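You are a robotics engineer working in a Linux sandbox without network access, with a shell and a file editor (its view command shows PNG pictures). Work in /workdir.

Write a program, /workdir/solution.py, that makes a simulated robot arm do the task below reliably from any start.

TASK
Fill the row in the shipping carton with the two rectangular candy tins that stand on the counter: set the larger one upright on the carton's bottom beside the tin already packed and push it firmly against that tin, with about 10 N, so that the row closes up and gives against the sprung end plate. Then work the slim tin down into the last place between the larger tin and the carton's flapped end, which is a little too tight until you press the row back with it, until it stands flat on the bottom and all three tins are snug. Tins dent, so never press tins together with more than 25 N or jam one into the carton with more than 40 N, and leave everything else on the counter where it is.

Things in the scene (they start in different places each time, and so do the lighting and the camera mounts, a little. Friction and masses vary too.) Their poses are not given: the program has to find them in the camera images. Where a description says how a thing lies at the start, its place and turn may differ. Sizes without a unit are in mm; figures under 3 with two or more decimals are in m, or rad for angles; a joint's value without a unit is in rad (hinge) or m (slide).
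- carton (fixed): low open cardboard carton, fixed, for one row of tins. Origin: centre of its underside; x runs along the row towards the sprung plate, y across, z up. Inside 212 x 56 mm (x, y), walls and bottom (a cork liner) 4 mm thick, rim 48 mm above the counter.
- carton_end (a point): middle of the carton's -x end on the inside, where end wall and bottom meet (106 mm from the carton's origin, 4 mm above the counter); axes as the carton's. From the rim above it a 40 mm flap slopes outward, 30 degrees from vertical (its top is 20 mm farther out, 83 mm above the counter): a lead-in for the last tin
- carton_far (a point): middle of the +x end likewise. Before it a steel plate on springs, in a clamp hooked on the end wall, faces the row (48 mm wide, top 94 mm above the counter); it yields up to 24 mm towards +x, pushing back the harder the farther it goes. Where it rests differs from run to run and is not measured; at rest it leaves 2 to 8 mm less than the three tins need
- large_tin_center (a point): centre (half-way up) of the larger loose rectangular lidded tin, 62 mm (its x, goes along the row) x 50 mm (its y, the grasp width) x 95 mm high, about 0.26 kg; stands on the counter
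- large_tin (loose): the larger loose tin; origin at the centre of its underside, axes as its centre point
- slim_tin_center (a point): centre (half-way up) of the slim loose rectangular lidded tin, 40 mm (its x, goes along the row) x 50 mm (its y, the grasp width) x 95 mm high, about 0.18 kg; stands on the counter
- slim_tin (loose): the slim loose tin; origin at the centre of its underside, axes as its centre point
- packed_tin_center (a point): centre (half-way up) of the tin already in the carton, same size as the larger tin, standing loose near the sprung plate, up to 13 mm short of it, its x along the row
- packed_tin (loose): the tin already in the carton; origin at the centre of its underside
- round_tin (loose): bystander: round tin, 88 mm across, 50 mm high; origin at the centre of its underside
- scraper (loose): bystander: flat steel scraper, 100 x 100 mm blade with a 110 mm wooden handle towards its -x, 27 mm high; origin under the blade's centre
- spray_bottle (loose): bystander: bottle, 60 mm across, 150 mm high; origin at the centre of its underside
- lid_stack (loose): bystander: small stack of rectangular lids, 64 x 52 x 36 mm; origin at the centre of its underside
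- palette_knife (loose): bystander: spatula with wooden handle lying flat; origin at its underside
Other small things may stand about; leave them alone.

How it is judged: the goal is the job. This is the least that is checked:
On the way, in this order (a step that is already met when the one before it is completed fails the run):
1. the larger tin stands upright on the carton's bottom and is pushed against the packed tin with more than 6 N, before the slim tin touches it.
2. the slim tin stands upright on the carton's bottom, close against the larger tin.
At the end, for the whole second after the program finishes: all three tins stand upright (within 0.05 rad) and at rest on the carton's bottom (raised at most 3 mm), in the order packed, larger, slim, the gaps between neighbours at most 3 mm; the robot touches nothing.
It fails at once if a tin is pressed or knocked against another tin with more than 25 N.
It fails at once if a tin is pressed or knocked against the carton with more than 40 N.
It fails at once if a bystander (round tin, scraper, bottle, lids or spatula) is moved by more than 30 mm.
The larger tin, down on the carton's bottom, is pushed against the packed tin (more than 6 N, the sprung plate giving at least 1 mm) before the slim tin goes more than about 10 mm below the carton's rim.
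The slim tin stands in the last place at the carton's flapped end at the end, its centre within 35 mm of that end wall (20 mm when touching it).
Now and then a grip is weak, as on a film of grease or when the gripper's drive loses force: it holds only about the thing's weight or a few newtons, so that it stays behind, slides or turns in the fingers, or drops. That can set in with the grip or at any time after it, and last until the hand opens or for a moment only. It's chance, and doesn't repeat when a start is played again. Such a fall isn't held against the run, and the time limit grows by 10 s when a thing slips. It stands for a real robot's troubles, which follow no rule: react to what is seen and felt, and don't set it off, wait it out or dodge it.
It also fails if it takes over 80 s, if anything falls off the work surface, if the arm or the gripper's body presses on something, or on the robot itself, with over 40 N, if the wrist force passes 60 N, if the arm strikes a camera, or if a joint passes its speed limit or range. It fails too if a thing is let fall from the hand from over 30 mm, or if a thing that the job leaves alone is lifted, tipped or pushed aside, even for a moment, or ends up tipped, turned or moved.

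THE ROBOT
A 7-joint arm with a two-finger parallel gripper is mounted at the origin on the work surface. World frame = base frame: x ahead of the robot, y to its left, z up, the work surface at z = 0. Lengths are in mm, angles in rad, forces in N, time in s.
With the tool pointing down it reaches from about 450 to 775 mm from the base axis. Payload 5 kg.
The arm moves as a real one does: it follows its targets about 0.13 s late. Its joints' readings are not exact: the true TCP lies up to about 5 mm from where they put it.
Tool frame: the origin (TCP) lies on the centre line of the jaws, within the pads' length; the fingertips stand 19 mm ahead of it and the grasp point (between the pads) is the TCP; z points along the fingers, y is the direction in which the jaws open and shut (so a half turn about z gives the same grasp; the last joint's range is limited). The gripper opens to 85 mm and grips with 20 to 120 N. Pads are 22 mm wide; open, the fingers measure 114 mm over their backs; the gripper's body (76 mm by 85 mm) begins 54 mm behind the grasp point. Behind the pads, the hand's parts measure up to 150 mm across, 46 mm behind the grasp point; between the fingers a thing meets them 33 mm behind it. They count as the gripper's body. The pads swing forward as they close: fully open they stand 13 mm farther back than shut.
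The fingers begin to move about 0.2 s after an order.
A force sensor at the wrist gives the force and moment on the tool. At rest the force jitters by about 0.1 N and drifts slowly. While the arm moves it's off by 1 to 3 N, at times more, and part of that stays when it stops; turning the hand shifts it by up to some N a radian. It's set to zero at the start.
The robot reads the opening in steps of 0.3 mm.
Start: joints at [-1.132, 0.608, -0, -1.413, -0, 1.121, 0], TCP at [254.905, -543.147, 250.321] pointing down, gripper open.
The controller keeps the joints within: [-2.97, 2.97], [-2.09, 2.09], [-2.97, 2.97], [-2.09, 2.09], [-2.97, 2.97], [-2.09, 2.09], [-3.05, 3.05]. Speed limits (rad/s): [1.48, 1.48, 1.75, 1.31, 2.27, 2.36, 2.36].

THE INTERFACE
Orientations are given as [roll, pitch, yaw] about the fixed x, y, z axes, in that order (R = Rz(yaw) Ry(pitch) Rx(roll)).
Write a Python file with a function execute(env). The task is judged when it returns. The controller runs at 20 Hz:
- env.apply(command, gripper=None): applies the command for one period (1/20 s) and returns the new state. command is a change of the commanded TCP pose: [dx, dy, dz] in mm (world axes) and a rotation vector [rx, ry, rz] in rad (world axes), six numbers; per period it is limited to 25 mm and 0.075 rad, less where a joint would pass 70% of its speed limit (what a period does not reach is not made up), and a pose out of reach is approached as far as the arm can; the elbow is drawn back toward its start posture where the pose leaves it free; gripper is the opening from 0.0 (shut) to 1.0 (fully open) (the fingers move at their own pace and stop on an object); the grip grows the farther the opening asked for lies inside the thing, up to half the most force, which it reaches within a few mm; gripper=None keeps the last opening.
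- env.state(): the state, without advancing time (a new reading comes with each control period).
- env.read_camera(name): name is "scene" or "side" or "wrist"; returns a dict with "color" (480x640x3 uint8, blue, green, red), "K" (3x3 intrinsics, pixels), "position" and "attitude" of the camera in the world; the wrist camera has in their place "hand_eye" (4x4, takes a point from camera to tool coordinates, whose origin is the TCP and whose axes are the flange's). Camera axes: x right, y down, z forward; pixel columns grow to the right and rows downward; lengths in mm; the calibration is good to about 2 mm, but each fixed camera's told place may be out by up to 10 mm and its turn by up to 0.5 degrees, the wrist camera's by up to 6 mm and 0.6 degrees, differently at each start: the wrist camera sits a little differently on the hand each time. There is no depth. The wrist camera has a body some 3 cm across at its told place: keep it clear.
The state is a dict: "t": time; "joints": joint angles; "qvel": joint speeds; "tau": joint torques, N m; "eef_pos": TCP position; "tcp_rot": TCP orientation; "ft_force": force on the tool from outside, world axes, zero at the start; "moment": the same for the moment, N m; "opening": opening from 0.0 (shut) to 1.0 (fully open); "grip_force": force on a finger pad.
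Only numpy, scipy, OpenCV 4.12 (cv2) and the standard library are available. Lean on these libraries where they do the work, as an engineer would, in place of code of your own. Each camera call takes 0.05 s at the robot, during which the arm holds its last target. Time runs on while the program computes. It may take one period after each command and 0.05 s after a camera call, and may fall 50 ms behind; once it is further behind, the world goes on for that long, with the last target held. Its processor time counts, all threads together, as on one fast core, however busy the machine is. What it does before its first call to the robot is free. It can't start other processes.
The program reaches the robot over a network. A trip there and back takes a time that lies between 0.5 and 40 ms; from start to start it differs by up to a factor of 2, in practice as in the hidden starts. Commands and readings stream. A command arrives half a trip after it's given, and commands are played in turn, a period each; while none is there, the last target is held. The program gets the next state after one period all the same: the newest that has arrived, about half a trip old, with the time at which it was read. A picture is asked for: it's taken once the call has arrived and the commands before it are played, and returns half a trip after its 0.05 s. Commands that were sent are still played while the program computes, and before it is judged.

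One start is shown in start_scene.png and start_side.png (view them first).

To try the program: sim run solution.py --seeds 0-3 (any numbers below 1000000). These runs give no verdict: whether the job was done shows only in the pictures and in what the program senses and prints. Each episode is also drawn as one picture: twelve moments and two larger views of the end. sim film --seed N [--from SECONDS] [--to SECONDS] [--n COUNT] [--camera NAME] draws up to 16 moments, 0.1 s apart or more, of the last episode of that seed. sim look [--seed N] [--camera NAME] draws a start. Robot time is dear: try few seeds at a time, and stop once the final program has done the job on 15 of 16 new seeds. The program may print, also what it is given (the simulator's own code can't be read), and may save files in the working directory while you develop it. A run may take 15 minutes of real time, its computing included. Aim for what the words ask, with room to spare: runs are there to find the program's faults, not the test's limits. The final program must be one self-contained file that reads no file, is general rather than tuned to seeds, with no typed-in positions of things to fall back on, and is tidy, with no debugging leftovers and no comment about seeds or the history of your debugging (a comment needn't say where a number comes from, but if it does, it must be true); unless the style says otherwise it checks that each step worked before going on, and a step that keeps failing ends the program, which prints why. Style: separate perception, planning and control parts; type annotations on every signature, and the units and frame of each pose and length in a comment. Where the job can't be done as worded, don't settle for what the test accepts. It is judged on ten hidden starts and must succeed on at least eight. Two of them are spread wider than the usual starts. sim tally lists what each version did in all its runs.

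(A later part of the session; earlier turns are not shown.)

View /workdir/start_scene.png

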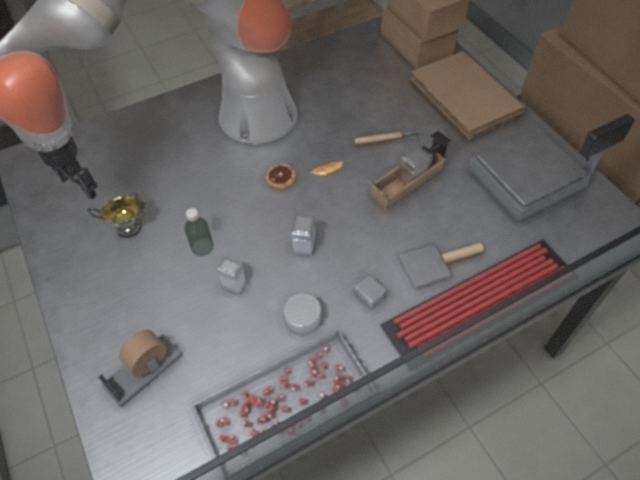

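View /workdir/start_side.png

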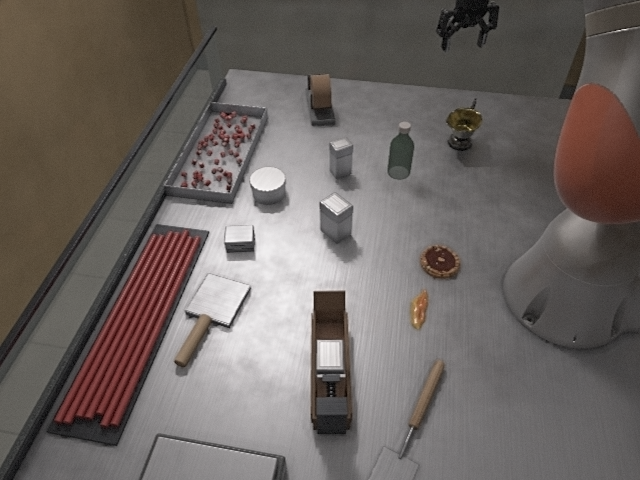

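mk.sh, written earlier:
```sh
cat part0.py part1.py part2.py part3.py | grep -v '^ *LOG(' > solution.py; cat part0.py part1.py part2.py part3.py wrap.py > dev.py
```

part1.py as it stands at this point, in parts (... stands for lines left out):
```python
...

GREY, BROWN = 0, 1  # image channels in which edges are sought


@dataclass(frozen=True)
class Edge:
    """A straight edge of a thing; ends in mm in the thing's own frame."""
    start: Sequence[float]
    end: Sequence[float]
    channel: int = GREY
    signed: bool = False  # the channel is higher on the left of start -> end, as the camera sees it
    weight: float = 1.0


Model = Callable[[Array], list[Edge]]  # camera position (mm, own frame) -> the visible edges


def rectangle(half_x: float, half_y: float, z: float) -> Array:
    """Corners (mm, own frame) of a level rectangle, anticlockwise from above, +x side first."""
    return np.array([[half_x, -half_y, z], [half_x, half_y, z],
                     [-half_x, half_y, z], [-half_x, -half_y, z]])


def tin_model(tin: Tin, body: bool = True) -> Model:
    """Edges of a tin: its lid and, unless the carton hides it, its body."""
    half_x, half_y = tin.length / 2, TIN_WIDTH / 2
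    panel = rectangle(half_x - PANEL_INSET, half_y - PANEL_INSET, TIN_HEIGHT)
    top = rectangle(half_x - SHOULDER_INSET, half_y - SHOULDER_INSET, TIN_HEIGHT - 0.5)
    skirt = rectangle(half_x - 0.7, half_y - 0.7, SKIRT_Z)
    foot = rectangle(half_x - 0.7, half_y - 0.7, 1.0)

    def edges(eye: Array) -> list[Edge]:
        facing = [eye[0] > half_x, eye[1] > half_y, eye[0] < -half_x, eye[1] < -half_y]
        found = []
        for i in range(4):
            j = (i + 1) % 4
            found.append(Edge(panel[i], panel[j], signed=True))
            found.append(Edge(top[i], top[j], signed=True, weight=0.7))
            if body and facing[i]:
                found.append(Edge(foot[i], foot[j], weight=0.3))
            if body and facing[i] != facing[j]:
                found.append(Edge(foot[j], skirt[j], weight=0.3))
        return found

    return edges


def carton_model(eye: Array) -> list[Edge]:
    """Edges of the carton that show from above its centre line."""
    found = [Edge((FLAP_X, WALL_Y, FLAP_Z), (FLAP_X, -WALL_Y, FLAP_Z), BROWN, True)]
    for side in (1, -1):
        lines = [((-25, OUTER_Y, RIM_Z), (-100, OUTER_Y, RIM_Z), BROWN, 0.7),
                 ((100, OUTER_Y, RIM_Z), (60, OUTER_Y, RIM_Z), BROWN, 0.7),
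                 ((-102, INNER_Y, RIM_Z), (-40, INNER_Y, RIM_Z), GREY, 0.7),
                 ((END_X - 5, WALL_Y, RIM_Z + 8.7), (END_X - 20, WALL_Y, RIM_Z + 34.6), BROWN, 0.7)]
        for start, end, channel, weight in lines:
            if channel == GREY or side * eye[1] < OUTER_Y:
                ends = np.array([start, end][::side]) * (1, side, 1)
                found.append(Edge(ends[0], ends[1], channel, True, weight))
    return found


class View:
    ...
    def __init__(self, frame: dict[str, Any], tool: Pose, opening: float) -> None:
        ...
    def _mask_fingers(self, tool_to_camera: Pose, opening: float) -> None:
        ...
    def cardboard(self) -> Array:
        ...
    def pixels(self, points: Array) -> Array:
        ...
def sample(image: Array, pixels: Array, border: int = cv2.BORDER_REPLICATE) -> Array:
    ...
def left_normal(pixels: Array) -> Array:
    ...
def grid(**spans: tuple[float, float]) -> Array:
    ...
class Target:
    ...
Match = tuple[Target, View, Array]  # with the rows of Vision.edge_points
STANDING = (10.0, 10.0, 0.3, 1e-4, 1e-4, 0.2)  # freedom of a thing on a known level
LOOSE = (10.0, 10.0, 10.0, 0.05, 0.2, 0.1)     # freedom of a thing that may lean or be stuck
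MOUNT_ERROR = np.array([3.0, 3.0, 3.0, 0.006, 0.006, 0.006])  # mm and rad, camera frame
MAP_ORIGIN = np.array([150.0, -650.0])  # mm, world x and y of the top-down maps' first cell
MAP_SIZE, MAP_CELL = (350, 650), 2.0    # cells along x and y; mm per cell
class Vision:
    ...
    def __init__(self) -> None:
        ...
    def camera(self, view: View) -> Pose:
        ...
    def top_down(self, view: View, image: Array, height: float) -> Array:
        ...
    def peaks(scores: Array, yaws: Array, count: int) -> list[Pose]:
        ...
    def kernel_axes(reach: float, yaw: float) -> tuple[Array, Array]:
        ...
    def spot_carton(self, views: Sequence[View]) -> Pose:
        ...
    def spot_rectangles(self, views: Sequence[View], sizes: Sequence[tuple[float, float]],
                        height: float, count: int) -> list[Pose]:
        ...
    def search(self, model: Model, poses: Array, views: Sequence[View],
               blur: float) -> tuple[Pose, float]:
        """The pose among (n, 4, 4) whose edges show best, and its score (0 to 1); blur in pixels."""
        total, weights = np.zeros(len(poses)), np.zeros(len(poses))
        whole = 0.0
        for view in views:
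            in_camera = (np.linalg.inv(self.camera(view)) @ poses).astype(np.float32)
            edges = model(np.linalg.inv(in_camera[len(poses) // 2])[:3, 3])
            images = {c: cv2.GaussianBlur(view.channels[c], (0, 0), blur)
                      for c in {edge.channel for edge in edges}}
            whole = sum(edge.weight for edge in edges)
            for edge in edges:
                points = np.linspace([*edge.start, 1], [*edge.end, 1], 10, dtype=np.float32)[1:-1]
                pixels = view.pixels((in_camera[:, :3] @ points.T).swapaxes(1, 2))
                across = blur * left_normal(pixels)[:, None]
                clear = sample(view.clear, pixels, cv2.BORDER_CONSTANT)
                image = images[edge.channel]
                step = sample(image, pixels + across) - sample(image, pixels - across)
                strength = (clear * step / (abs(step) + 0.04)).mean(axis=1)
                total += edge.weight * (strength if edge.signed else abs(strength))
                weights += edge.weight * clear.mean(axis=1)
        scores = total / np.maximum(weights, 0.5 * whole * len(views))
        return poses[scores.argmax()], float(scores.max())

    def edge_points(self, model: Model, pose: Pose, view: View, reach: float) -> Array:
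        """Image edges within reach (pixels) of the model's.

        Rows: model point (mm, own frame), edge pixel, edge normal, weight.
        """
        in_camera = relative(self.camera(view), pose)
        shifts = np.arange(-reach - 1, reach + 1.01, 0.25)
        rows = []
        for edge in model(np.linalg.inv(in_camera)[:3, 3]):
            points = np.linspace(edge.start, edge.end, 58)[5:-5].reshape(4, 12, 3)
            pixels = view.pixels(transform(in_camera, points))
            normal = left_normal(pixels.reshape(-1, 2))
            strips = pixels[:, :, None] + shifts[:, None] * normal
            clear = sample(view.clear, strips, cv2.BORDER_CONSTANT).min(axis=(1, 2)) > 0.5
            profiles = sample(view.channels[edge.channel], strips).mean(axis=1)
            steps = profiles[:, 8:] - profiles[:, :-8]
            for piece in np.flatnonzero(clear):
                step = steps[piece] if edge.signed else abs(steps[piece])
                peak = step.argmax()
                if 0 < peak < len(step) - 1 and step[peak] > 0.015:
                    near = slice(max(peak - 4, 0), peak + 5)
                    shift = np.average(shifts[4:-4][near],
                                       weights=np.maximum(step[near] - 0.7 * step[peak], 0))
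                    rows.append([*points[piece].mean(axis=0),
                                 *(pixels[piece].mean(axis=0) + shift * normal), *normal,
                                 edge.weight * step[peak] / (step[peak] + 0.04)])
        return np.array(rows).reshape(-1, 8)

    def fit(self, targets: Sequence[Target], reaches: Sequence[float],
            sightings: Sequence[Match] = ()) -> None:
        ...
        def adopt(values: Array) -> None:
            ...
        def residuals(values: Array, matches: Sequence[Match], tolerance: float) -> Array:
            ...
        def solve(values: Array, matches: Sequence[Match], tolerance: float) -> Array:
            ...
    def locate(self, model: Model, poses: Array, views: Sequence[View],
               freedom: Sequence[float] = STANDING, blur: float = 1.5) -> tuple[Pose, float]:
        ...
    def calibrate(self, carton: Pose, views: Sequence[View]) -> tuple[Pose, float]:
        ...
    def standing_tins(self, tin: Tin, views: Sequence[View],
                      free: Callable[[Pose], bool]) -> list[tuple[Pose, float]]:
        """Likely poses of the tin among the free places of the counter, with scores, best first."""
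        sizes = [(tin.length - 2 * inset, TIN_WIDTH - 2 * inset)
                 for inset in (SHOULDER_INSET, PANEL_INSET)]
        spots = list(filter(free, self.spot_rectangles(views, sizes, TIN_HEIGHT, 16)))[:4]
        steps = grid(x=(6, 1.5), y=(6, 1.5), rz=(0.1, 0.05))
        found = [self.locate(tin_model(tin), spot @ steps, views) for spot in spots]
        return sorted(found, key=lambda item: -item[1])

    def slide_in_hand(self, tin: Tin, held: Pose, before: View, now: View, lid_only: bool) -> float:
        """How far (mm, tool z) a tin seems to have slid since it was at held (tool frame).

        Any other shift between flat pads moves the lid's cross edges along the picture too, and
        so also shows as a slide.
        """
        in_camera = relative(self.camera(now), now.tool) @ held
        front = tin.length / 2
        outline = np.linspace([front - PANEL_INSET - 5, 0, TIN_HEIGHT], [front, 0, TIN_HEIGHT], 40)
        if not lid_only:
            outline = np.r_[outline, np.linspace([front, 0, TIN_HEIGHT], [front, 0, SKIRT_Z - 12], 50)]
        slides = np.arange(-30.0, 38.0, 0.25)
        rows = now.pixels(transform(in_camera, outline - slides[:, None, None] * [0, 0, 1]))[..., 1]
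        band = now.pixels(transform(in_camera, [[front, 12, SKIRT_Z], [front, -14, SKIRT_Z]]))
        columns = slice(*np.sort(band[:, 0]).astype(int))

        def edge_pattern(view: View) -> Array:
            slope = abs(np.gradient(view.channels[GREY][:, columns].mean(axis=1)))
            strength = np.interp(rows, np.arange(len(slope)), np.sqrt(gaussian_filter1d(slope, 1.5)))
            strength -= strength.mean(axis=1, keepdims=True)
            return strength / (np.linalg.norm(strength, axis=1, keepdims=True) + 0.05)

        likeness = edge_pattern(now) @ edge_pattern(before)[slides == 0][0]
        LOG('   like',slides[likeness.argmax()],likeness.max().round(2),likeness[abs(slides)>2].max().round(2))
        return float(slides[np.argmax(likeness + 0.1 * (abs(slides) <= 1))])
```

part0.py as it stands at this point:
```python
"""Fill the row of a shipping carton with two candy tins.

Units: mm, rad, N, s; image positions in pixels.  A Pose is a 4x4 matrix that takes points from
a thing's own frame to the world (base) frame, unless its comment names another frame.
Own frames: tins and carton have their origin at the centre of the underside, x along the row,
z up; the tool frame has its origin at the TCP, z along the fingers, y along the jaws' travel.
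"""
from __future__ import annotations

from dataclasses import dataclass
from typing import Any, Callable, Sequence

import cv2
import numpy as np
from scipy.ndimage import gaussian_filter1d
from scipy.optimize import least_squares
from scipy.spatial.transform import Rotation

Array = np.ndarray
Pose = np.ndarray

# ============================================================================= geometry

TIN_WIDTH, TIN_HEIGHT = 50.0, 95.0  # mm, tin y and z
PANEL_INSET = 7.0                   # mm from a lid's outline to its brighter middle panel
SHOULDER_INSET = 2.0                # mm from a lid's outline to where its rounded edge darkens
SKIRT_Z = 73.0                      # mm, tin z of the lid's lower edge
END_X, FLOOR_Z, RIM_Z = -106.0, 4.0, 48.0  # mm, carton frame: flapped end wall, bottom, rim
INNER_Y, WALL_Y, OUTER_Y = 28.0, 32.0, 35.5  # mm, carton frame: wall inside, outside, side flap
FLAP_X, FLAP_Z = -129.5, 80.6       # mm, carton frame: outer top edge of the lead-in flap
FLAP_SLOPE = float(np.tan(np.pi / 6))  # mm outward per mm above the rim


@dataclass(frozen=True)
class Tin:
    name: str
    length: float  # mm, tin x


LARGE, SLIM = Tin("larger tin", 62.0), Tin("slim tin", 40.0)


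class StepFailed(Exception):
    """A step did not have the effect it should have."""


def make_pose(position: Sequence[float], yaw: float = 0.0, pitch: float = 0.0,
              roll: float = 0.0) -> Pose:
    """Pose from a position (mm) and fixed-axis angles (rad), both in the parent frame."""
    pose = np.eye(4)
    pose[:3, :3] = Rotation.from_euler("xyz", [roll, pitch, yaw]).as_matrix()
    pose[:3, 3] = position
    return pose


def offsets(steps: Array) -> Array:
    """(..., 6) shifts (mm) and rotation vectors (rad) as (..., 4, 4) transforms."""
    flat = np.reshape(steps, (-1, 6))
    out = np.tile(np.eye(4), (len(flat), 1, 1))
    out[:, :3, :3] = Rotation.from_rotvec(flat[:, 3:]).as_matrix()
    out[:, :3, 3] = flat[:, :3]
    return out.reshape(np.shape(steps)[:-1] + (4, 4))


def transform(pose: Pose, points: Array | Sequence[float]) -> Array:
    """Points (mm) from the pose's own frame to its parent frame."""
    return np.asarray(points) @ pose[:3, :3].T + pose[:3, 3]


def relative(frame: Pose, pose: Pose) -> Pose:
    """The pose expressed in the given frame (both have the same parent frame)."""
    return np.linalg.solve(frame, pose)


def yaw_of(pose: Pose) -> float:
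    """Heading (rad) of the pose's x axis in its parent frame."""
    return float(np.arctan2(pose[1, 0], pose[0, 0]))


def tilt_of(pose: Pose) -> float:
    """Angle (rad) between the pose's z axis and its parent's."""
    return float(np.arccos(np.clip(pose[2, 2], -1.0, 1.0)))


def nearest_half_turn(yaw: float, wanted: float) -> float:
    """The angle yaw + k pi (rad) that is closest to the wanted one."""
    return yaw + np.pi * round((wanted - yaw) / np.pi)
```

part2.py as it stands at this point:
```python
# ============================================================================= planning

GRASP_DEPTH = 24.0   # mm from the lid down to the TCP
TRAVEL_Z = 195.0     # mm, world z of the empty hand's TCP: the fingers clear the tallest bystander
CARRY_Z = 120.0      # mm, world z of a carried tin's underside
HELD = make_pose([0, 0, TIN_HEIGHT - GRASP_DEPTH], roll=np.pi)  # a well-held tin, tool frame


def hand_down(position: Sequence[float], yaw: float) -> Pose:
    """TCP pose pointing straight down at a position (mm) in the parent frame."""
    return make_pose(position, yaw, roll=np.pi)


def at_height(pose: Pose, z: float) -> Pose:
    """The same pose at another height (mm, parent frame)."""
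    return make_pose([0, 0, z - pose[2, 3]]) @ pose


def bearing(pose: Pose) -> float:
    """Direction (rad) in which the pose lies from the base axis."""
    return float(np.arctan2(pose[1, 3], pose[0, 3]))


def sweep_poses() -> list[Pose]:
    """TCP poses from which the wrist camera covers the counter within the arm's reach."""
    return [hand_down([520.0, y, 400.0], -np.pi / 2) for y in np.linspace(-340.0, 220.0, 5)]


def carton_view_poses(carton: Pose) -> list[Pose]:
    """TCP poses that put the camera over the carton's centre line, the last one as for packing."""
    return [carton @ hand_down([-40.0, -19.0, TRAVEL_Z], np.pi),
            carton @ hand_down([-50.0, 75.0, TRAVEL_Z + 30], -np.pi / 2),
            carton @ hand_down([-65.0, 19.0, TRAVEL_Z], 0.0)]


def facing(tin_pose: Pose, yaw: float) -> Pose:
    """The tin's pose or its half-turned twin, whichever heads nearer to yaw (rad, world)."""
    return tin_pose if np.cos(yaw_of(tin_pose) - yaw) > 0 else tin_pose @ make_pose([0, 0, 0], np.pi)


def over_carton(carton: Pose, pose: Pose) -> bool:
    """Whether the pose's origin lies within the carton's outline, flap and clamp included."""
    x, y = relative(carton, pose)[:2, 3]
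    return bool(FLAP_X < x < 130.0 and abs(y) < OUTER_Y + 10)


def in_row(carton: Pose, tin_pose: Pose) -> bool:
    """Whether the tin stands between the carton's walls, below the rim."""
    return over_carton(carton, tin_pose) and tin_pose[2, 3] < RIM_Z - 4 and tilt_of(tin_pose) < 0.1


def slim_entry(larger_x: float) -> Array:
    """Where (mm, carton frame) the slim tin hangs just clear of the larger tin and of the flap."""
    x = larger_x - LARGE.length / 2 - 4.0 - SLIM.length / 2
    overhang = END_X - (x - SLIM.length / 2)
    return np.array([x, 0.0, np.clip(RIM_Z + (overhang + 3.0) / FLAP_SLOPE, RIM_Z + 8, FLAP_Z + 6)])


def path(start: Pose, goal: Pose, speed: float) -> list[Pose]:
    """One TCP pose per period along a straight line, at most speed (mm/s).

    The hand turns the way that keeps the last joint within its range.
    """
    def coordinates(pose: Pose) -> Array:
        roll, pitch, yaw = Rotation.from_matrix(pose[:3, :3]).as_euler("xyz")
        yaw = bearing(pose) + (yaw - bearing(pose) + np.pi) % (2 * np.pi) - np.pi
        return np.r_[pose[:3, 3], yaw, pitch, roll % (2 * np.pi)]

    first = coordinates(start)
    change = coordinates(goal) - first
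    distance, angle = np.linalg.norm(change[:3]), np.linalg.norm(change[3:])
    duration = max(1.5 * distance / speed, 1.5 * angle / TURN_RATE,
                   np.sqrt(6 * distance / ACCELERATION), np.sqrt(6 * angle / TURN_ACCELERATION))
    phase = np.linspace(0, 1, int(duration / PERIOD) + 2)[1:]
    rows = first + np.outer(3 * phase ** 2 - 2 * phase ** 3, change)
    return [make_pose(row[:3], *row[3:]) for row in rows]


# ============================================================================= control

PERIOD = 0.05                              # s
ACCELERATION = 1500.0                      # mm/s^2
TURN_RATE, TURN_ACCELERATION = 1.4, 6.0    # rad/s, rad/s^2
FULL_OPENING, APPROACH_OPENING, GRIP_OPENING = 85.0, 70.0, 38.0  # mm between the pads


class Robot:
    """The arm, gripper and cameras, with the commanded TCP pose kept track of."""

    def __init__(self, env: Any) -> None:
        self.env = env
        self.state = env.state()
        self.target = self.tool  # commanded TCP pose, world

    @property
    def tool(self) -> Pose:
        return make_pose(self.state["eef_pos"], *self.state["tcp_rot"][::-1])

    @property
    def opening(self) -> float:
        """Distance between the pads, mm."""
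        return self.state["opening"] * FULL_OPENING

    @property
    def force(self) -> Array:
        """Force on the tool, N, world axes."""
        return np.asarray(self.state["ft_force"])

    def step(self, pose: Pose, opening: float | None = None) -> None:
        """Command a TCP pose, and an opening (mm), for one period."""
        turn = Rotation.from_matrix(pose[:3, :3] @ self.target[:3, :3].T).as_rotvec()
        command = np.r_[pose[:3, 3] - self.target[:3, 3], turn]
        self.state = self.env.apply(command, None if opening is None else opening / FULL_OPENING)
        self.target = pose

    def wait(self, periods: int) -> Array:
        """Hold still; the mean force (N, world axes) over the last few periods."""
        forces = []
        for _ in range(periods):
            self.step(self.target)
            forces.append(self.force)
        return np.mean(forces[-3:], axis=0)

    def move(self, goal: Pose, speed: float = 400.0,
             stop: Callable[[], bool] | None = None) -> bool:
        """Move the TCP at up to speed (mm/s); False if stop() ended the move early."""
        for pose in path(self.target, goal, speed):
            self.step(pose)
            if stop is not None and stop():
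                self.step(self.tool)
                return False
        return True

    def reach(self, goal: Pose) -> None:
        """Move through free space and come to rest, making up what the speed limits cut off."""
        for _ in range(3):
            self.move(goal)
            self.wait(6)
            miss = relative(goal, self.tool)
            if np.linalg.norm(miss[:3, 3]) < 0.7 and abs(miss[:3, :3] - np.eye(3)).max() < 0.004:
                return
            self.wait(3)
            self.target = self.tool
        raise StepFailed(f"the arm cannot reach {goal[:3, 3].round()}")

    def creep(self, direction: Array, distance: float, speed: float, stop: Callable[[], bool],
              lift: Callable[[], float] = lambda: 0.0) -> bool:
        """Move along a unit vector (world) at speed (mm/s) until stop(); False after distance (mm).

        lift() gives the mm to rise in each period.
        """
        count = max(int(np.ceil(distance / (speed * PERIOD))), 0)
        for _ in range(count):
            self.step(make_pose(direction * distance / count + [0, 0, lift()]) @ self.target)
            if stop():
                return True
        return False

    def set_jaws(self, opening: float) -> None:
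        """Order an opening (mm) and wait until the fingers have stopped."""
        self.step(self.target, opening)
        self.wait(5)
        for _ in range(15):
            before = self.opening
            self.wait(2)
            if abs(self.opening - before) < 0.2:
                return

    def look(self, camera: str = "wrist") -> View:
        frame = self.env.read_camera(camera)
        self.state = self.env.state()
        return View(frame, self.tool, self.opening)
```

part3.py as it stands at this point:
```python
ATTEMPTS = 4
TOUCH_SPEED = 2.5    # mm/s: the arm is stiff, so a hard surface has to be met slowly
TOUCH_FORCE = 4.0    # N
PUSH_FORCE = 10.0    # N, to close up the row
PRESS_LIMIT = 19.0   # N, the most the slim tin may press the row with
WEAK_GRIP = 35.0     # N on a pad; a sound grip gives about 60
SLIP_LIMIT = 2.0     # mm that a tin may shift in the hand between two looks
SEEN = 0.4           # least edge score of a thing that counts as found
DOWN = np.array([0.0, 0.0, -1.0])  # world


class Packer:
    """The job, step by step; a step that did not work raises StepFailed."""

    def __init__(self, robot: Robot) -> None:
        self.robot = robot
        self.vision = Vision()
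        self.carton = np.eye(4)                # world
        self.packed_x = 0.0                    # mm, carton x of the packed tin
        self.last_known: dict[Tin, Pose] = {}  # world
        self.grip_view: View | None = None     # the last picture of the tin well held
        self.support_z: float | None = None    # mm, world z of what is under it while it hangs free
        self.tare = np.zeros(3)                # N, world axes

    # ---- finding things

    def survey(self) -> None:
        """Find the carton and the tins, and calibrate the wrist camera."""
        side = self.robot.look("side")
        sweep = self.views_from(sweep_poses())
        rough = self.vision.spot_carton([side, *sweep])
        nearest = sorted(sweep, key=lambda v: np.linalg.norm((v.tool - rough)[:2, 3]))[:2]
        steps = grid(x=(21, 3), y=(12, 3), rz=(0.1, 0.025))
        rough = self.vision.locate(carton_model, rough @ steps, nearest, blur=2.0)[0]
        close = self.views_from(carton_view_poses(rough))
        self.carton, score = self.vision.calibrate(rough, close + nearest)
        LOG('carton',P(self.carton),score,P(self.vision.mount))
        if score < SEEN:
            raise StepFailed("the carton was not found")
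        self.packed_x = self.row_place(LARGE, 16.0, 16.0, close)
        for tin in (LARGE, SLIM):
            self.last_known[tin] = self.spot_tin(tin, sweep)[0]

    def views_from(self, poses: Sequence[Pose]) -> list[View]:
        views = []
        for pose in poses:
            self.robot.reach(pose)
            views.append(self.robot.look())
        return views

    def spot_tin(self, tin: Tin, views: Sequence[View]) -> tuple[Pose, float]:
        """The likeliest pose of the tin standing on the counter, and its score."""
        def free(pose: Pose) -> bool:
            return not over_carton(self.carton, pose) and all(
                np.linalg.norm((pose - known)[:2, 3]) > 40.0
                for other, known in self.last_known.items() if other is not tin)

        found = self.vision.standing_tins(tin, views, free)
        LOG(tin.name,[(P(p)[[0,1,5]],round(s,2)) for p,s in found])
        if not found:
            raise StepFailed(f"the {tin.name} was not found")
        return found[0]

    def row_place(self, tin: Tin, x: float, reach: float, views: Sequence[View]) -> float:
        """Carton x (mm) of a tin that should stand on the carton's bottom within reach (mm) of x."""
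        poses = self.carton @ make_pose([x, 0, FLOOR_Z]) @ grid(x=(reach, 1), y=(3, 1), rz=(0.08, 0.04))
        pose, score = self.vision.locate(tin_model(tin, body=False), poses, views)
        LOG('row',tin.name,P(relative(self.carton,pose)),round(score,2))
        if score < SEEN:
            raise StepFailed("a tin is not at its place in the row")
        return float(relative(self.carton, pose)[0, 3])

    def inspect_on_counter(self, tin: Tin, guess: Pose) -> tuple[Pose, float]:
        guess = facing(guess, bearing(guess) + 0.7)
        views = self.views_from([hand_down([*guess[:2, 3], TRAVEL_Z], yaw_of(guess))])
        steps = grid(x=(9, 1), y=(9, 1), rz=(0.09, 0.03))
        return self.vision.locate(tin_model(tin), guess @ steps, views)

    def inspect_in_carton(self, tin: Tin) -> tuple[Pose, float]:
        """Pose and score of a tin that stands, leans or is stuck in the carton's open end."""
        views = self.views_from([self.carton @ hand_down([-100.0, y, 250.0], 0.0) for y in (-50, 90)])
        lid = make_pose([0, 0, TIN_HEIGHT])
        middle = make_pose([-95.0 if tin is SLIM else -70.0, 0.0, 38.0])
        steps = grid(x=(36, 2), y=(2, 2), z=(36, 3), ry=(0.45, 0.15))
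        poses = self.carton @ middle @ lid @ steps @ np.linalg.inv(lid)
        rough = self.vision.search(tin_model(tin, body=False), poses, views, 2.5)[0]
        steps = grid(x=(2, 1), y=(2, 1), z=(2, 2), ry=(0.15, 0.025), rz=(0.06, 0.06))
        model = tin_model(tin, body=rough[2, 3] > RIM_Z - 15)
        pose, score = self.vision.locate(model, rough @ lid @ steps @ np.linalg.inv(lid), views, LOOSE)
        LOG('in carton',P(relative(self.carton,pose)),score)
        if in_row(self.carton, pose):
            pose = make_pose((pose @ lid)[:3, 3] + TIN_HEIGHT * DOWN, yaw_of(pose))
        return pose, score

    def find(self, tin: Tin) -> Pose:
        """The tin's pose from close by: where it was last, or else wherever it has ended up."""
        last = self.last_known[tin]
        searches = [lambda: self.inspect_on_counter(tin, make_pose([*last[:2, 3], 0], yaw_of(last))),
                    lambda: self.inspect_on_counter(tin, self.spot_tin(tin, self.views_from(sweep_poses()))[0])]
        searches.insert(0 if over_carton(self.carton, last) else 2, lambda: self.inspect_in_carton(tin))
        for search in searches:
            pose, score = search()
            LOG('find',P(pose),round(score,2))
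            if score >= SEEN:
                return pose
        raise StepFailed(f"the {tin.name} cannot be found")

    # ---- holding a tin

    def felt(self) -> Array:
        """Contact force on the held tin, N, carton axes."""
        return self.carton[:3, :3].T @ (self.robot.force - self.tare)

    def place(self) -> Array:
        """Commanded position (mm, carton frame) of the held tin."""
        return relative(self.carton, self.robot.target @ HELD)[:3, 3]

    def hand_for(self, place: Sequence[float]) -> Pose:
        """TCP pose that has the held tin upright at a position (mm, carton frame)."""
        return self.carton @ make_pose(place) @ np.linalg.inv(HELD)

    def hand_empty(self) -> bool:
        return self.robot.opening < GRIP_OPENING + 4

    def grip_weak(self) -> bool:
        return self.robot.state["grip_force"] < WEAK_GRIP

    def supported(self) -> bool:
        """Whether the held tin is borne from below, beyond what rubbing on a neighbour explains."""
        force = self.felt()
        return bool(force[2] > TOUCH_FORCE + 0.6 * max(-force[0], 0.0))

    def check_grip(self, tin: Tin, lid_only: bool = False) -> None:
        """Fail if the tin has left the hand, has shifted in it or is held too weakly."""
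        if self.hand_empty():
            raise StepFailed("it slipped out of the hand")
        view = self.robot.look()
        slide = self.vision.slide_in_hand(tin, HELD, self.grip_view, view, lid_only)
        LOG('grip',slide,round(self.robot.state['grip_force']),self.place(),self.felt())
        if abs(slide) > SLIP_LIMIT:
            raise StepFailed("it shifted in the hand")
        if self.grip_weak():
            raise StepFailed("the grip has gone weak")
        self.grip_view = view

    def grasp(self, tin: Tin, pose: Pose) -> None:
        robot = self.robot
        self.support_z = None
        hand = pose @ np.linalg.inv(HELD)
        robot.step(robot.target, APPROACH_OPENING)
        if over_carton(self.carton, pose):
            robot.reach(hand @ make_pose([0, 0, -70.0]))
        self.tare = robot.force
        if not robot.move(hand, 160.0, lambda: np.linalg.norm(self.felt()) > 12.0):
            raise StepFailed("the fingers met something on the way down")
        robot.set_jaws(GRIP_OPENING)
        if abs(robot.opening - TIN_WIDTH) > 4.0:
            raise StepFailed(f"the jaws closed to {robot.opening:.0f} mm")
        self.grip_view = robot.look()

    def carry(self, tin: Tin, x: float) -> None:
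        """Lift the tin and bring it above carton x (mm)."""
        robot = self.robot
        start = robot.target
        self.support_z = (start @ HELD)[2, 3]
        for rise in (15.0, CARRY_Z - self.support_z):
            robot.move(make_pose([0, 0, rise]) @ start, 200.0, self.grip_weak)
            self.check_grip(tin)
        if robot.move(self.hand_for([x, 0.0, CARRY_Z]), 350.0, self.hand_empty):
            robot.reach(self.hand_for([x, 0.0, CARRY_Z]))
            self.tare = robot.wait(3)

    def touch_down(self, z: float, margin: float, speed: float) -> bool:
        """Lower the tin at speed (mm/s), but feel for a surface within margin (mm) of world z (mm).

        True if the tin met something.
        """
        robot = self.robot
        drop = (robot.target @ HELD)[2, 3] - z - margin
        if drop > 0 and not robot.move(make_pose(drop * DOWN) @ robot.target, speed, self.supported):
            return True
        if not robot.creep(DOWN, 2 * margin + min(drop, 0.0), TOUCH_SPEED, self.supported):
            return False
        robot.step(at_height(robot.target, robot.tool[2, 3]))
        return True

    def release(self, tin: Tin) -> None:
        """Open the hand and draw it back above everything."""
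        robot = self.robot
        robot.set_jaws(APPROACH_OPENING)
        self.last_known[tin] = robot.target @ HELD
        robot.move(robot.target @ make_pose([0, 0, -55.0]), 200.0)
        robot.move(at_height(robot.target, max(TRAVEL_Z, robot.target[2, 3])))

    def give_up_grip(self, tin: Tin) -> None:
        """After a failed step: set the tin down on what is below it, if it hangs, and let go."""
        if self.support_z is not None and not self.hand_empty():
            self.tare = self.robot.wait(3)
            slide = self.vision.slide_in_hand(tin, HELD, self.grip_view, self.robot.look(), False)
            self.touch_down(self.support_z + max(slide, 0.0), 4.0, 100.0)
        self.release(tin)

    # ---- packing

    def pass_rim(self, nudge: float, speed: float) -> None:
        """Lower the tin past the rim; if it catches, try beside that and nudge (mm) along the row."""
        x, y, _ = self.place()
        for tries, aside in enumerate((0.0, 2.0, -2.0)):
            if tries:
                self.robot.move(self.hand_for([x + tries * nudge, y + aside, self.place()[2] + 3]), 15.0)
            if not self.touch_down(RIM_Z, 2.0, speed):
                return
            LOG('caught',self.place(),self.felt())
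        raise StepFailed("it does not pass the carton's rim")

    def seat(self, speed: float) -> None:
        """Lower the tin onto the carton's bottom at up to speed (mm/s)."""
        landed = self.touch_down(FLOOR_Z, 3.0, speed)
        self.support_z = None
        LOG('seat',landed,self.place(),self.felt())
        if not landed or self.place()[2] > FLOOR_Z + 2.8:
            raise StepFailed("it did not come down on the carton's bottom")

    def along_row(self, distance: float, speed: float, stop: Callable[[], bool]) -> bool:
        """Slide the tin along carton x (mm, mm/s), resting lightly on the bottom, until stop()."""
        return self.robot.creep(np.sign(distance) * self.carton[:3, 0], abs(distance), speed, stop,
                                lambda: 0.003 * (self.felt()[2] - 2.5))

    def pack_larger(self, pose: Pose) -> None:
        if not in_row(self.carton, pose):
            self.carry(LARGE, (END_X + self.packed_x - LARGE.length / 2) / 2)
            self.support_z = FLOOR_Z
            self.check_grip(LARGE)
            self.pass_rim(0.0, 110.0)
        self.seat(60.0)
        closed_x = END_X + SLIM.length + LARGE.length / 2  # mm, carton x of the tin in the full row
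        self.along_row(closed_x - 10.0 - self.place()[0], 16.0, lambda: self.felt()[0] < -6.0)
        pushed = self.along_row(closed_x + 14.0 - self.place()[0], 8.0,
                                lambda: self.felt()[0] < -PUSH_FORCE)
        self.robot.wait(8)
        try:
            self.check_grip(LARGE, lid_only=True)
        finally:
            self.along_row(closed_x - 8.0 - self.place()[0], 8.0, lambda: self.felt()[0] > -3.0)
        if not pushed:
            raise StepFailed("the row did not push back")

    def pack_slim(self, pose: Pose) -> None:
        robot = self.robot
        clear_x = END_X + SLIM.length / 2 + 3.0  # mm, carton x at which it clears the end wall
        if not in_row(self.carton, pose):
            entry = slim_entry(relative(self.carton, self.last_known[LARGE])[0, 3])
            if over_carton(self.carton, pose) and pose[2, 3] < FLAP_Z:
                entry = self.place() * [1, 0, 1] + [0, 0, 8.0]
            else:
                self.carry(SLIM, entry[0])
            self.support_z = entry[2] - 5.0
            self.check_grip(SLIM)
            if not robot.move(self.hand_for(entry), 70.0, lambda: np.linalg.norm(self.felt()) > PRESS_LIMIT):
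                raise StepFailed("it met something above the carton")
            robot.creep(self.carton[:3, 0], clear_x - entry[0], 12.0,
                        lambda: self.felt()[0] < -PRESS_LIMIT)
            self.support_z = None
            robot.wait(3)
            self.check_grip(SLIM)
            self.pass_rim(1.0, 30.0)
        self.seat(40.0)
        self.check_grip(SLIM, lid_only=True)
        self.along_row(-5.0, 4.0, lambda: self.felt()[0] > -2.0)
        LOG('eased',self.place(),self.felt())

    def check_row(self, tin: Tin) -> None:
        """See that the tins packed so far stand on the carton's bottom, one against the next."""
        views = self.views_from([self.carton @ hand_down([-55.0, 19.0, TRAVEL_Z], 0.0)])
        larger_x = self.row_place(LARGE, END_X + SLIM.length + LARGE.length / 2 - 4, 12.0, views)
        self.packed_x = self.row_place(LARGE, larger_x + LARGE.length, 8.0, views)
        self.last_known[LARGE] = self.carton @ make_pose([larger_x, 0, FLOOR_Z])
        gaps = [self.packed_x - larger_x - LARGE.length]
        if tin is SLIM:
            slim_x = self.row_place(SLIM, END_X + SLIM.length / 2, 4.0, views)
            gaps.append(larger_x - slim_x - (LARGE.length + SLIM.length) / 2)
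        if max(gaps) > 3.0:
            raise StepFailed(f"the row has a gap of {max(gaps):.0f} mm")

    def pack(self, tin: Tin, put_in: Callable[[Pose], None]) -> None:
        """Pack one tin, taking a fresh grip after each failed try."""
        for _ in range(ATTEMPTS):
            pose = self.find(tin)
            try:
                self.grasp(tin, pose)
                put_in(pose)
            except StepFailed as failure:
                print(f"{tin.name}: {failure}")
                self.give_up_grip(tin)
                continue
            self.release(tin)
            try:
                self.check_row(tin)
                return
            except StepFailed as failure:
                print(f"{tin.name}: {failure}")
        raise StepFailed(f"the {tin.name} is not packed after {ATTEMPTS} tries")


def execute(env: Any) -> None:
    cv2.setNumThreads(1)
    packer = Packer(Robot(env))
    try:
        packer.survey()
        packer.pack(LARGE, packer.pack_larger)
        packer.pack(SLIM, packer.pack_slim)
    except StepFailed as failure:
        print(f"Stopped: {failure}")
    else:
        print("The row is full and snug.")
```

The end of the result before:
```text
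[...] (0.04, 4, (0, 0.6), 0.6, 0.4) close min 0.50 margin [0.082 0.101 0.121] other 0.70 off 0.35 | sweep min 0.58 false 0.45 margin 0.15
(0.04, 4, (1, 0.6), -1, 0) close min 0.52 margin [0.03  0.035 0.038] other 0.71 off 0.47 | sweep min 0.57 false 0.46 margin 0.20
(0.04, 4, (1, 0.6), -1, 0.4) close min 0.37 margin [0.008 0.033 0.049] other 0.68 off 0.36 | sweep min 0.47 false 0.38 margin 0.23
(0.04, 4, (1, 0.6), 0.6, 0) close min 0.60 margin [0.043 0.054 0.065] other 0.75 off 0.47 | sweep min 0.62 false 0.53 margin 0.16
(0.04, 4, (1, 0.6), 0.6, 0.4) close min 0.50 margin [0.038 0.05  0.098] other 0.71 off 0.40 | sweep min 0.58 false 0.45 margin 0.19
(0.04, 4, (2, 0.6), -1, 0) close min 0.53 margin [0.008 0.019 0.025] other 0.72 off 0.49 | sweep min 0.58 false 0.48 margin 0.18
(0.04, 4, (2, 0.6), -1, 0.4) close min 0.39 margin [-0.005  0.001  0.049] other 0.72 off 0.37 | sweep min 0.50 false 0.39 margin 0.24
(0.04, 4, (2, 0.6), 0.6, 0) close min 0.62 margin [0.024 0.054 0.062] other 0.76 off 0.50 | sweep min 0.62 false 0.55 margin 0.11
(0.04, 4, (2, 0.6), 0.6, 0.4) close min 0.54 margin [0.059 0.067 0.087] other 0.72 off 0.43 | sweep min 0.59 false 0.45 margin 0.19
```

```bash
cd /workdir; cat > ed.py <<'E'
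class F:
    def __init__(s,n): s.n=n;s.s=open(n).read()
    def __enter__(s): return s
    def __exit__(s,t,*a):
        if t is None: open(s.n,'w').write(s.s)
    def rep(s,a,b):
        assert a in s.s,a
        s.s=s.s.replace(a,b)
    def span(s,a,b,t):
        i=s.s.index(a);j=s.s.index(b,i);s.s=s.s[:i]+t+s.s[j:]
E
python3 - <<'E'
from ed import F
with F('part1.py') as f:
    f.span("        total, weights = np.zeros","    def edge_points",'''        shown: dict[Edge, Array] = {}  # per pose: strength and visible share, summed over the views
        for view in views:
            in_camera = (np.linalg.inv(self.camera(view)) @ poses).astype(np.float32)
            edges = model(np.linalg.inv(in_camera[len(poses) // 2])[:3, 3])
            images = {c: cv2.GaussianBlur(view.channels[c], (0, 0), 0.65 * blur)
                      for c in {edge.channel for edge in edges}}
            for edge in edges:
                points = np.linspace([*edge.start, 1], [*edge.end, 1], 11, dtype=np.float32)[1:-1]
                pixels = view.pixels((in_camera[:, :3] @ points.T).swapaxes(1, 2))
                across = blur * left_normal(pixels)[:, None]
                clear = sample(view.clear, pixels[:, 1::3], cv2.BORDER_CONSTANT)
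                image = images[edge.channel]
                step = sample(image, pixels + across) - sample(image, pixels - across)
                step = step.reshape(-1, 3, 3).mean(axis=2)
                strength = (clear * step / (abs(step) + 0.035)).mean(axis=1)
                strength = np.maximum(strength, -strength * (0.5 if edge.signed else 1.0))
                shown[edge] = shown.get(edge, 0.0) + np.array([strength, clear.mean(axis=1)])
        strength, visible = np.array(list(shown.values())).swapaxes(0, 1)
        weight = np.array([edge.weight for edge in shown])
        signed = np.array([edge.signed for edge in shown])
        mean = weight @ strength / np.maximum(weight @ visible, 0.7 * weight.sum())
        hidden = np.maximum(1.0 - visible, 0.0)
        each = (strength + hidden * mean) / (visible + hidden)
        weakest = np.sort(each[signed], axis=0)[:3].mean(axis=0)  # marks down a partial match
        scores = 0.6 * mean + 0.4 * weakest
        return poses[scores.argmax()], float(scores.max())

''')
    f.rep('''    start: Sequence[float]
    end: Sequence[float]''','''    start: Point
    end: Point''')
    f.span("def rectangle","def tin_model",'''def rectangle(half_x: float, half_y: float, z: float) -> list[Point]:
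    """Corners (mm, own frame) of a level rectangle, anticlockwise from above, +x side first."""
    return [(half_x, -half_y, z), (half_x, half_y, z), (-half_x, half_y, z), (-half_x, -half_y, z)]


''')
    f.rep("ends = np.array([start, end][::side]) * (1, side, 1)","ends = [(x, side * y, z) for x, y, z in (start, end)[::side]]")
    f.rep("TIN_HEIGHT, 16)","TIN_HEIGHT, 24)")
with F('part0.py') as f:
    f.rep("Pose = np.ndarray\n","Pose = np.ndarray\nPoint = tuple[float, float, float]\n")
    f.rep("Callable, Sequence","Callable, Iterator, Sequence")
with F('part2.py') as f:
    f.rep("[hand_down([520.0, y, 400.0], -np.pi / 2) for y in np.linspace(-340.0, 220.0, 5)]","[hand_down([500.0, y, 400.0], -np.pi / 2) for y in np.linspace(-430.0, 230.0, 6)]")
    f.rep("def sweep_poses",'''def within_reach(pose: Pose) -> Pose:
    """The TCP pose, shifted if need be into the ring that the arm reaches."""
    radius = np.hypot(*pose[:2, 3])
    return make_pose([*(pose[:2, 3] * (np.clip(radius, *REACH) / radius - 1)), 0]) @ pose


def stereo_poses(hand: Pose) -> list[Pose]:
    """Two TCP poses that put the camera to either side of the given TCP pose."""
    return [hand @ make_pose([0, y, 0]) for y in (50.0, -90.0)]


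def sweep_poses''')
    f.rep("HELD = make_pose","REACH = (410.0, 760.0)  # mm from the base axis, for viewing poses\nHELD = make_pose")
    f.span("    def reach(","    def creep",'''    def go(self, goal: Pose) -> bool:
        """Move through free space and come to rest; False if the arm's limits cut the move short."""
        self.move(goal)
        self.wait(6)
        miss = relative(goal, self.tool)
        if np.linalg.norm(miss[:3, 3]) < 0.7 and abs(miss[:3, :3] - np.eye(3)).max() < 0.004:
            return True
        self.wait(3)
        self.target = self.tool
        return False

    def reach(self, goal: Pose) -> None:
        """Come to rest exactly at the goal."""
        if not any(self.go(goal) for _ in range(3)):
            raise StepFailed(f"the arm cannot reach {goal[:3, 3].round()}")

''')
with F('part3.py') as f:
    f.rep("            self.robot.reach(pose)\n","            self.robot.go(within_reach(pose))\n")
    f.rep("SEEN = 0.4 ","SEEN = 0.42")
    f.rep("self.spot_tin(tin, sweep)[0]","self.likely_spots(tin, sweep)[0]")
    f.span("    def spot_tin","    def row_place",'''    def free_place(self, tin: Tin, pose: Pose) -> bool:
        """Whether the tin could stand there: near the arm's reach, clear of carton and other tin."""
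        others = [known for other, known in self.last_known.items() if other is not tin]
        return (not over_carton(self.carton, pose) and separation(pose, within_reach(pose)) < 50.0
                and all(separation(pose, other) > 40.0 for other in others))

    def likely_spots(self, tin: Tin, views: Sequence[View]) -> list[Pose]:
        """Where the tin may stand on the counter: the best pose, then any close rivals."""
        found = self.vision.standing_tins(tin, views, lambda pose: self.free_place(tin, pose))
        LOG(tin.name,[(P(p)[[0,1,5]],round(s,2)) for p,s in found])
        if not found:
            raise StepFailed(f"the {tin.name} was not found")
        return [pose for pose, score in found if score >= min(found[0][1], SEEN)]

''')
    f.rep("np.linalg.norm((v.tool - rough)[:2, 3])","separation(v.tool, rough)")
    f.span("        steps = grid(x=(9, 1)","    def inspect_in",'''        model = tin_model(tin)
        rough = self.vision.search(model, guess @ grid(x=(18, 1.5), y=(18, 1.5), rz=(0.24, 0.06)),
                                   views, 2.0)[0]
        return self.vision.locate(model, rough @ grid(x=(7, 0.7), y=(7, 0.7), rz=(0.06, 0.02)), views)

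''')
    f.rep("[self.carton @ hand_down([-100.0, y, 250.0], 0.0) for y in (-50, 90)]","stereo_poses(self.carton @ hand_down([-100.0, 0.0, 250.0], 0.0))")
    f.rep("[-95.0 if tin is SLIM else -70.0, 0.0, 38.0]","[-106.0 if tin is SLIM else -68.0, 0.0, 38.0]")
    f.span("    def find(","    # ---- holding",'''    def sightings(self, tin: Tin) -> Iterator[tuple[Pose, float]]:
        """Close looks for the tin, each with its score, ever farther from where it was last."""
        last = self.last_known[tin]
        if over_carton(self.carton, last):
            yield self.inspect_in_carton(tin)
        elif last[2, 3] < RIM_Z:
            yield self.inspect_on_counter(tin, make_pose([*last[:2, 3], 0], yaw_of(last)))
        above = hand_down([*last[:2, 3], 330.0], yaw_of(self.robot.target))
        for poses in (stereo_poses(above), sweep_poses()):
            for spot in self.likely_spots(tin, self.views_from(poses)):
                yield self.inspect_on_counter(tin, spot)

    def find(self, tin: Tin) -> Pose:
        for pose, score in self.sightings(tin):
            LOG('find',P(pose),round(score,2))
            if score >= SEEN:
                return pose
        raise StepFailed(f"the {tin.name} cannot be found standing anywhere")

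''')
    f.rep("[x, 0.0, CARRY_Z]), 350.0","[x, 0.0, CARRY_Z]), 280.0")
    f.rep('''        if abs(slide) > SLIP_LIMIT:''','''        if max(abs(slide), self.slid + slide) > SLIP_LIMIT:''')
    f.rep("        self.grip_view = view\n","        self.grip_view, self.slid = view, self.slid + slide\n")
    f.rep("        self.grip_view = robot.look()\n","        self.grip_view, self.slid = robot.look(), 0.0\n")
    f.rep("        self.support_z: float","        self.slid = 0.0                        # mm, tool z that it had crept by then\n        self.support_z: float")
    f.rep(" between two looks","")
    f.rep("[2, 3] - z - margin","[2, 3] - max(self.slid, 0.0) - z - margin")
with F('part0.py') as f:
    f.span("def nearest_half_turn","    return yaw + np.pi",'''def separation(first: Pose, second: Pose) -> float:
    """Level distance (mm) between two poses' origins."""
''')
    f.rep("    return yaw + np.pi * round((wanted - yaw) / np.pi)","    return float(np.linalg.norm(first[:2, 3] - second[:2, 3]))")
with F('part1.py') as f:
    f.rep("0.1 * (abs(slides) <= 1)","0.1 * (abs(slides) <= 2.5)")
E
cat > inj.py <<'E'

_INJ=eval(open('inj.txt').read())   # (grip number, seconds after the order, opening mm, duration)
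_apply=_Env.apply;_S=dict(n=0,t=None,on=False)
def _ap(s,c,g=None):
    t=s.e.state()['t']
    if g is not None and g<.5:
        _S['n']+=1
        if _S['n']==_INJ[0]: _S['t']=t+_INJ[1]
    elif g is not None and _S['on']: _S['t']=None
    if _S['t'] is not None and t>=_S['t']:
        if not _S['on']: _S['on']=True;g=_INJ[2]/85;LOG('INJECT',s.e.state()['eef_pos'])
        elif t>_S['t']+_INJ[3]: _S['t']=None;g=38/85
    return _apply(s,c,g)
_Env.apply=_ap
E
echo 'cat dev.py inj.py > drop_test.py' >> mk.sh; sh mk.sh
flt(){ grep -v ' like \|drawn' | cut -c1-200; }
echo "(1,2.7,53,.3)">inj.txt; sim run drop_test.py --seeds 4 | flt;echo "(2,3.0,53,.3)">inj.txt; sim run drop_test.py --seeds 7,9 | flt
```

```text
seed 4: ran (42.69 s, 3.02 s of it while the program computed)
  peaks (forces smoothed over 0.04 s; joint_speed as a share of its limit): {'wrist_N': 9.01, 'joint_speed': 0.7}
  printed:
    0.06 file 378605
    13.52 carton [426.596 131.802  -0.138   0.      0.      1.825] 0.7398603659367667 [-0.01   1.84  -2.334  0.001  0.     0.004]
    13.52 row larger tin [18.749 -0.398  3.826 -0.    -0.    -0.012] 0.77
    14.11 larger tin [(array([ 501.459, -185.626,    2.016]), 0.67), (array([ 469.613, -314.91 ,    2.29 ]), 0.41), (array([ 473.826, -302.834,    0.714]), 0.31), (array([ 505.271, -195.755,    0.44 ]
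    14.61 slim tin [(array([ 465.615, -309.97 ,    0.717]), 0.66), (array([ 253.689, -485.761,    3.06 ]), 0.33), (array([505.884, 387.006,  -0.004]), 0.24), (array([473.934, 565.526,   2.625]), 0.24)
    18.23 find [ 501.651 -185.349   -0.124    0.      -0.      -1.115] 0.73
    20.25 grip 1.75 9 [-325.853    7.057    0.453] [0.058 0.733 2.186]
    larger tin: the grip has gone weak
    22.21 INJECT [ 501.69  -185.379   67.446]
    24.48 find [ 486.88  -168.241    0.      -0.      -0.      -0.896] 0.08
    27.08 larger tin [(array([615.412, -80.222,   0.478]), 0.36), (array([ 763.256, -192.574,    1.575]), 0.36), (array([606.353, -87.762,   2.048]), 0.24), (array([634.362, -77.279,   2.042]), 0.17)]
    29.25 find [620.847 -57.313   0.026  -0.     -0.      0.488] 0.21
    37.83 larger tin [(array([ 241.622, -486.236,    0.049]), 0.38), (array([ 257.157, -489.739,    2.99 ]), 0.27), (array([ 759.308, -266.729,    0.056]), 0.25), (array([619.894, -38.127,   0.445]), 
    41.39 find [ 234.697 -482.607   -0.003    0.       0.      -0.018] 0.17
    Stopped: the larger tin cannot be found standing anywhere
1 run
seed 7: stopped at 28.01 s: the force at the wrist passed 60 N (28.01 s, 2.08 s of it while the program computed)
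  peaks (forces smoothed over 0.04 s; joint_speed as a share of its limit): {'wrist_N': 83.12, 'joint_speed': 0.56}
  printed:
    0.06 file 344058
    13.53 carton [566.375 235.89    0.076  -0.     -0.      1.437] 0.7213367439765324 [ 2.027  0.14   3.315  0.006 -0.003  0.004]
    13.53 row larger tin [17.958 -0.175  4.286 -0.     0.    -0.009] 0.8
    14.07 larger tin [(array([492.498, -40.89 ,   0.923]), 0.64), (array([ 752.131, -223.339,    1.568]), 0.37), (array([523.263, 439.106,   0.026]), 0.29), (array([ 595.066, -385.647,    2.725]), 0.2
    14.58 slim tin [(array([ 597.133, -386.335,    1.145]), 0.63), (array([714.071, 173.118,  -0.004]), 0.34), (array([517.33 , 438.87 ,   0.022]), 0.23), (array([475.982, -80.545,   1.179]), 0.22)]
    15.97 find [492.007 -40.743  -0.084  -0.      0.      0.926] 0.62
    17.99 grip 1.75 8 [-284.089   36.794    0.271] [-0.357  0.134  1.832]
    larger tin: the grip has gone weak
    21.83 find [491.765 -40.503  -0.216  -0.     -0.      0.933] 0.62
    23.96 grip 0.0 62 [-283.874   37.082   14.709] [-0.242  0.42  -1.961]
    24.82 grip 0.0 62 [-283.874   37.082  119.924] [-0.074  0.584 -0.943]
    26.12 INJECT [557.088 172.733 190.942]
    26.64 grip 1.75 0 [-59.521  -0.    120.   ] [-0.157 -0.068  0.094]
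    larger tin: the grip has gone weak
seed 9: ran (57.76 s, 2.98 s of it while the program computed)
  peaks (forces smoothed over 0.04 s; joint_speed as a share of its limit): {'wrist_N': 10.33, 'joint_speed': 0.7}
  printed:
    0.06 file 375848
    13.59 carton [484.692 164.509  -0.01    0.      0.      1.625] 0.758775446002024 [-2.377 -1.077  3.247 -0.006 -0.002 -0.002]
    13.59 row larger tin [16.775  1.372  4.184 -0.     0.     0.01 ] 0.61
    14.12 larger tin [(array([525.047, -64.492,   1.981]), 0.53), (array([517.794, 443.92 ,   1.577]), 0.41), (array([ 431.944, -235.107,    2.262]), 0.3), (array([665.034, 440.683,   1.542]), 0.3)]
    14.59 slim tin [(array([ 432.308, -236.207,    0.673]), 0.48), (array([512.76 , 446.001,   0.006]), 0.41), (array([ 753.802, -204.66 ,    1.666]), 0.25), (array([ 445.412, -271.682,    1.944]), 0.
    15.86 find [526.612 -65.303  -0.316  -0.     -0.      1.981] 0.6
    17.98 grip 0.0 62 [-231.747  -29.395   14.694] [ 0.188 -0.133 -1.567]
    18.84 grip 0.0 62 [-231.747  -29.395  120.01 ] [ 0.033  0.105 -0.852]
    20.35 grip 0.0 62 [-60.112  -0.    120.   ] [-0.163 -0.079  0.101]
    25.45 seat True [-60.112  -0.      3.69 ] [-1.771  2.615 12.547]
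    28.56 grip -0.25 62 [-31.623  -0.      3.816] [-10.526  -0.042   3.548]
    31.97 row larger tin [-40.258  -0.167   3.88    0.      0.     -0.017] 0.7
    31.97 row larger tin [22.922  1.916  4.105  0.     0.    -0.   ] 0.52
    33.73 find [ 432.461 -235.824   -0.223   -0.      -0.       0.676] 0.53
    35.72 grip 0.25 9 [-397.003   73.743   -0.109] [0.398 0.75  0.92 ]
    slim tin: the grip has gone weak
    37.98 INJECT [ 432.553 -235.894   66.769]
    39.61 find [ 427.242 -252.064    0.001   -0.      -0.       0.234] 0.1
    42.21 slim tin [(array([ 607.651, -464.466,    0.3  ]), 0.38), (array([ 579.461, -473.491,    0.336]), 0.28), (array([ 393.543, -353.006,    2.105]), 0.26), (array([ 423.535, -324.669,    0.611]),
    44.27 find [ 598.359 -480.166   -0.019    0.       0.       0.041] 0.19
    52.69 slim tin [(array([714.688, 204.65 ,   1.532]), 0.28), (array([ 746.74 , -230.923,   -0.05 ]), 0.28), (array([ 412.202, -337.021,    1.813]), 0.22), (array([754.167, -50.454,   1.56 ]), 0.2)]
    56.46 find [697.579 214.459   0.051   0.      0.      1.527] 0.3
    Stopped: the slim tin cannot be found standing anywhere
2 run
```

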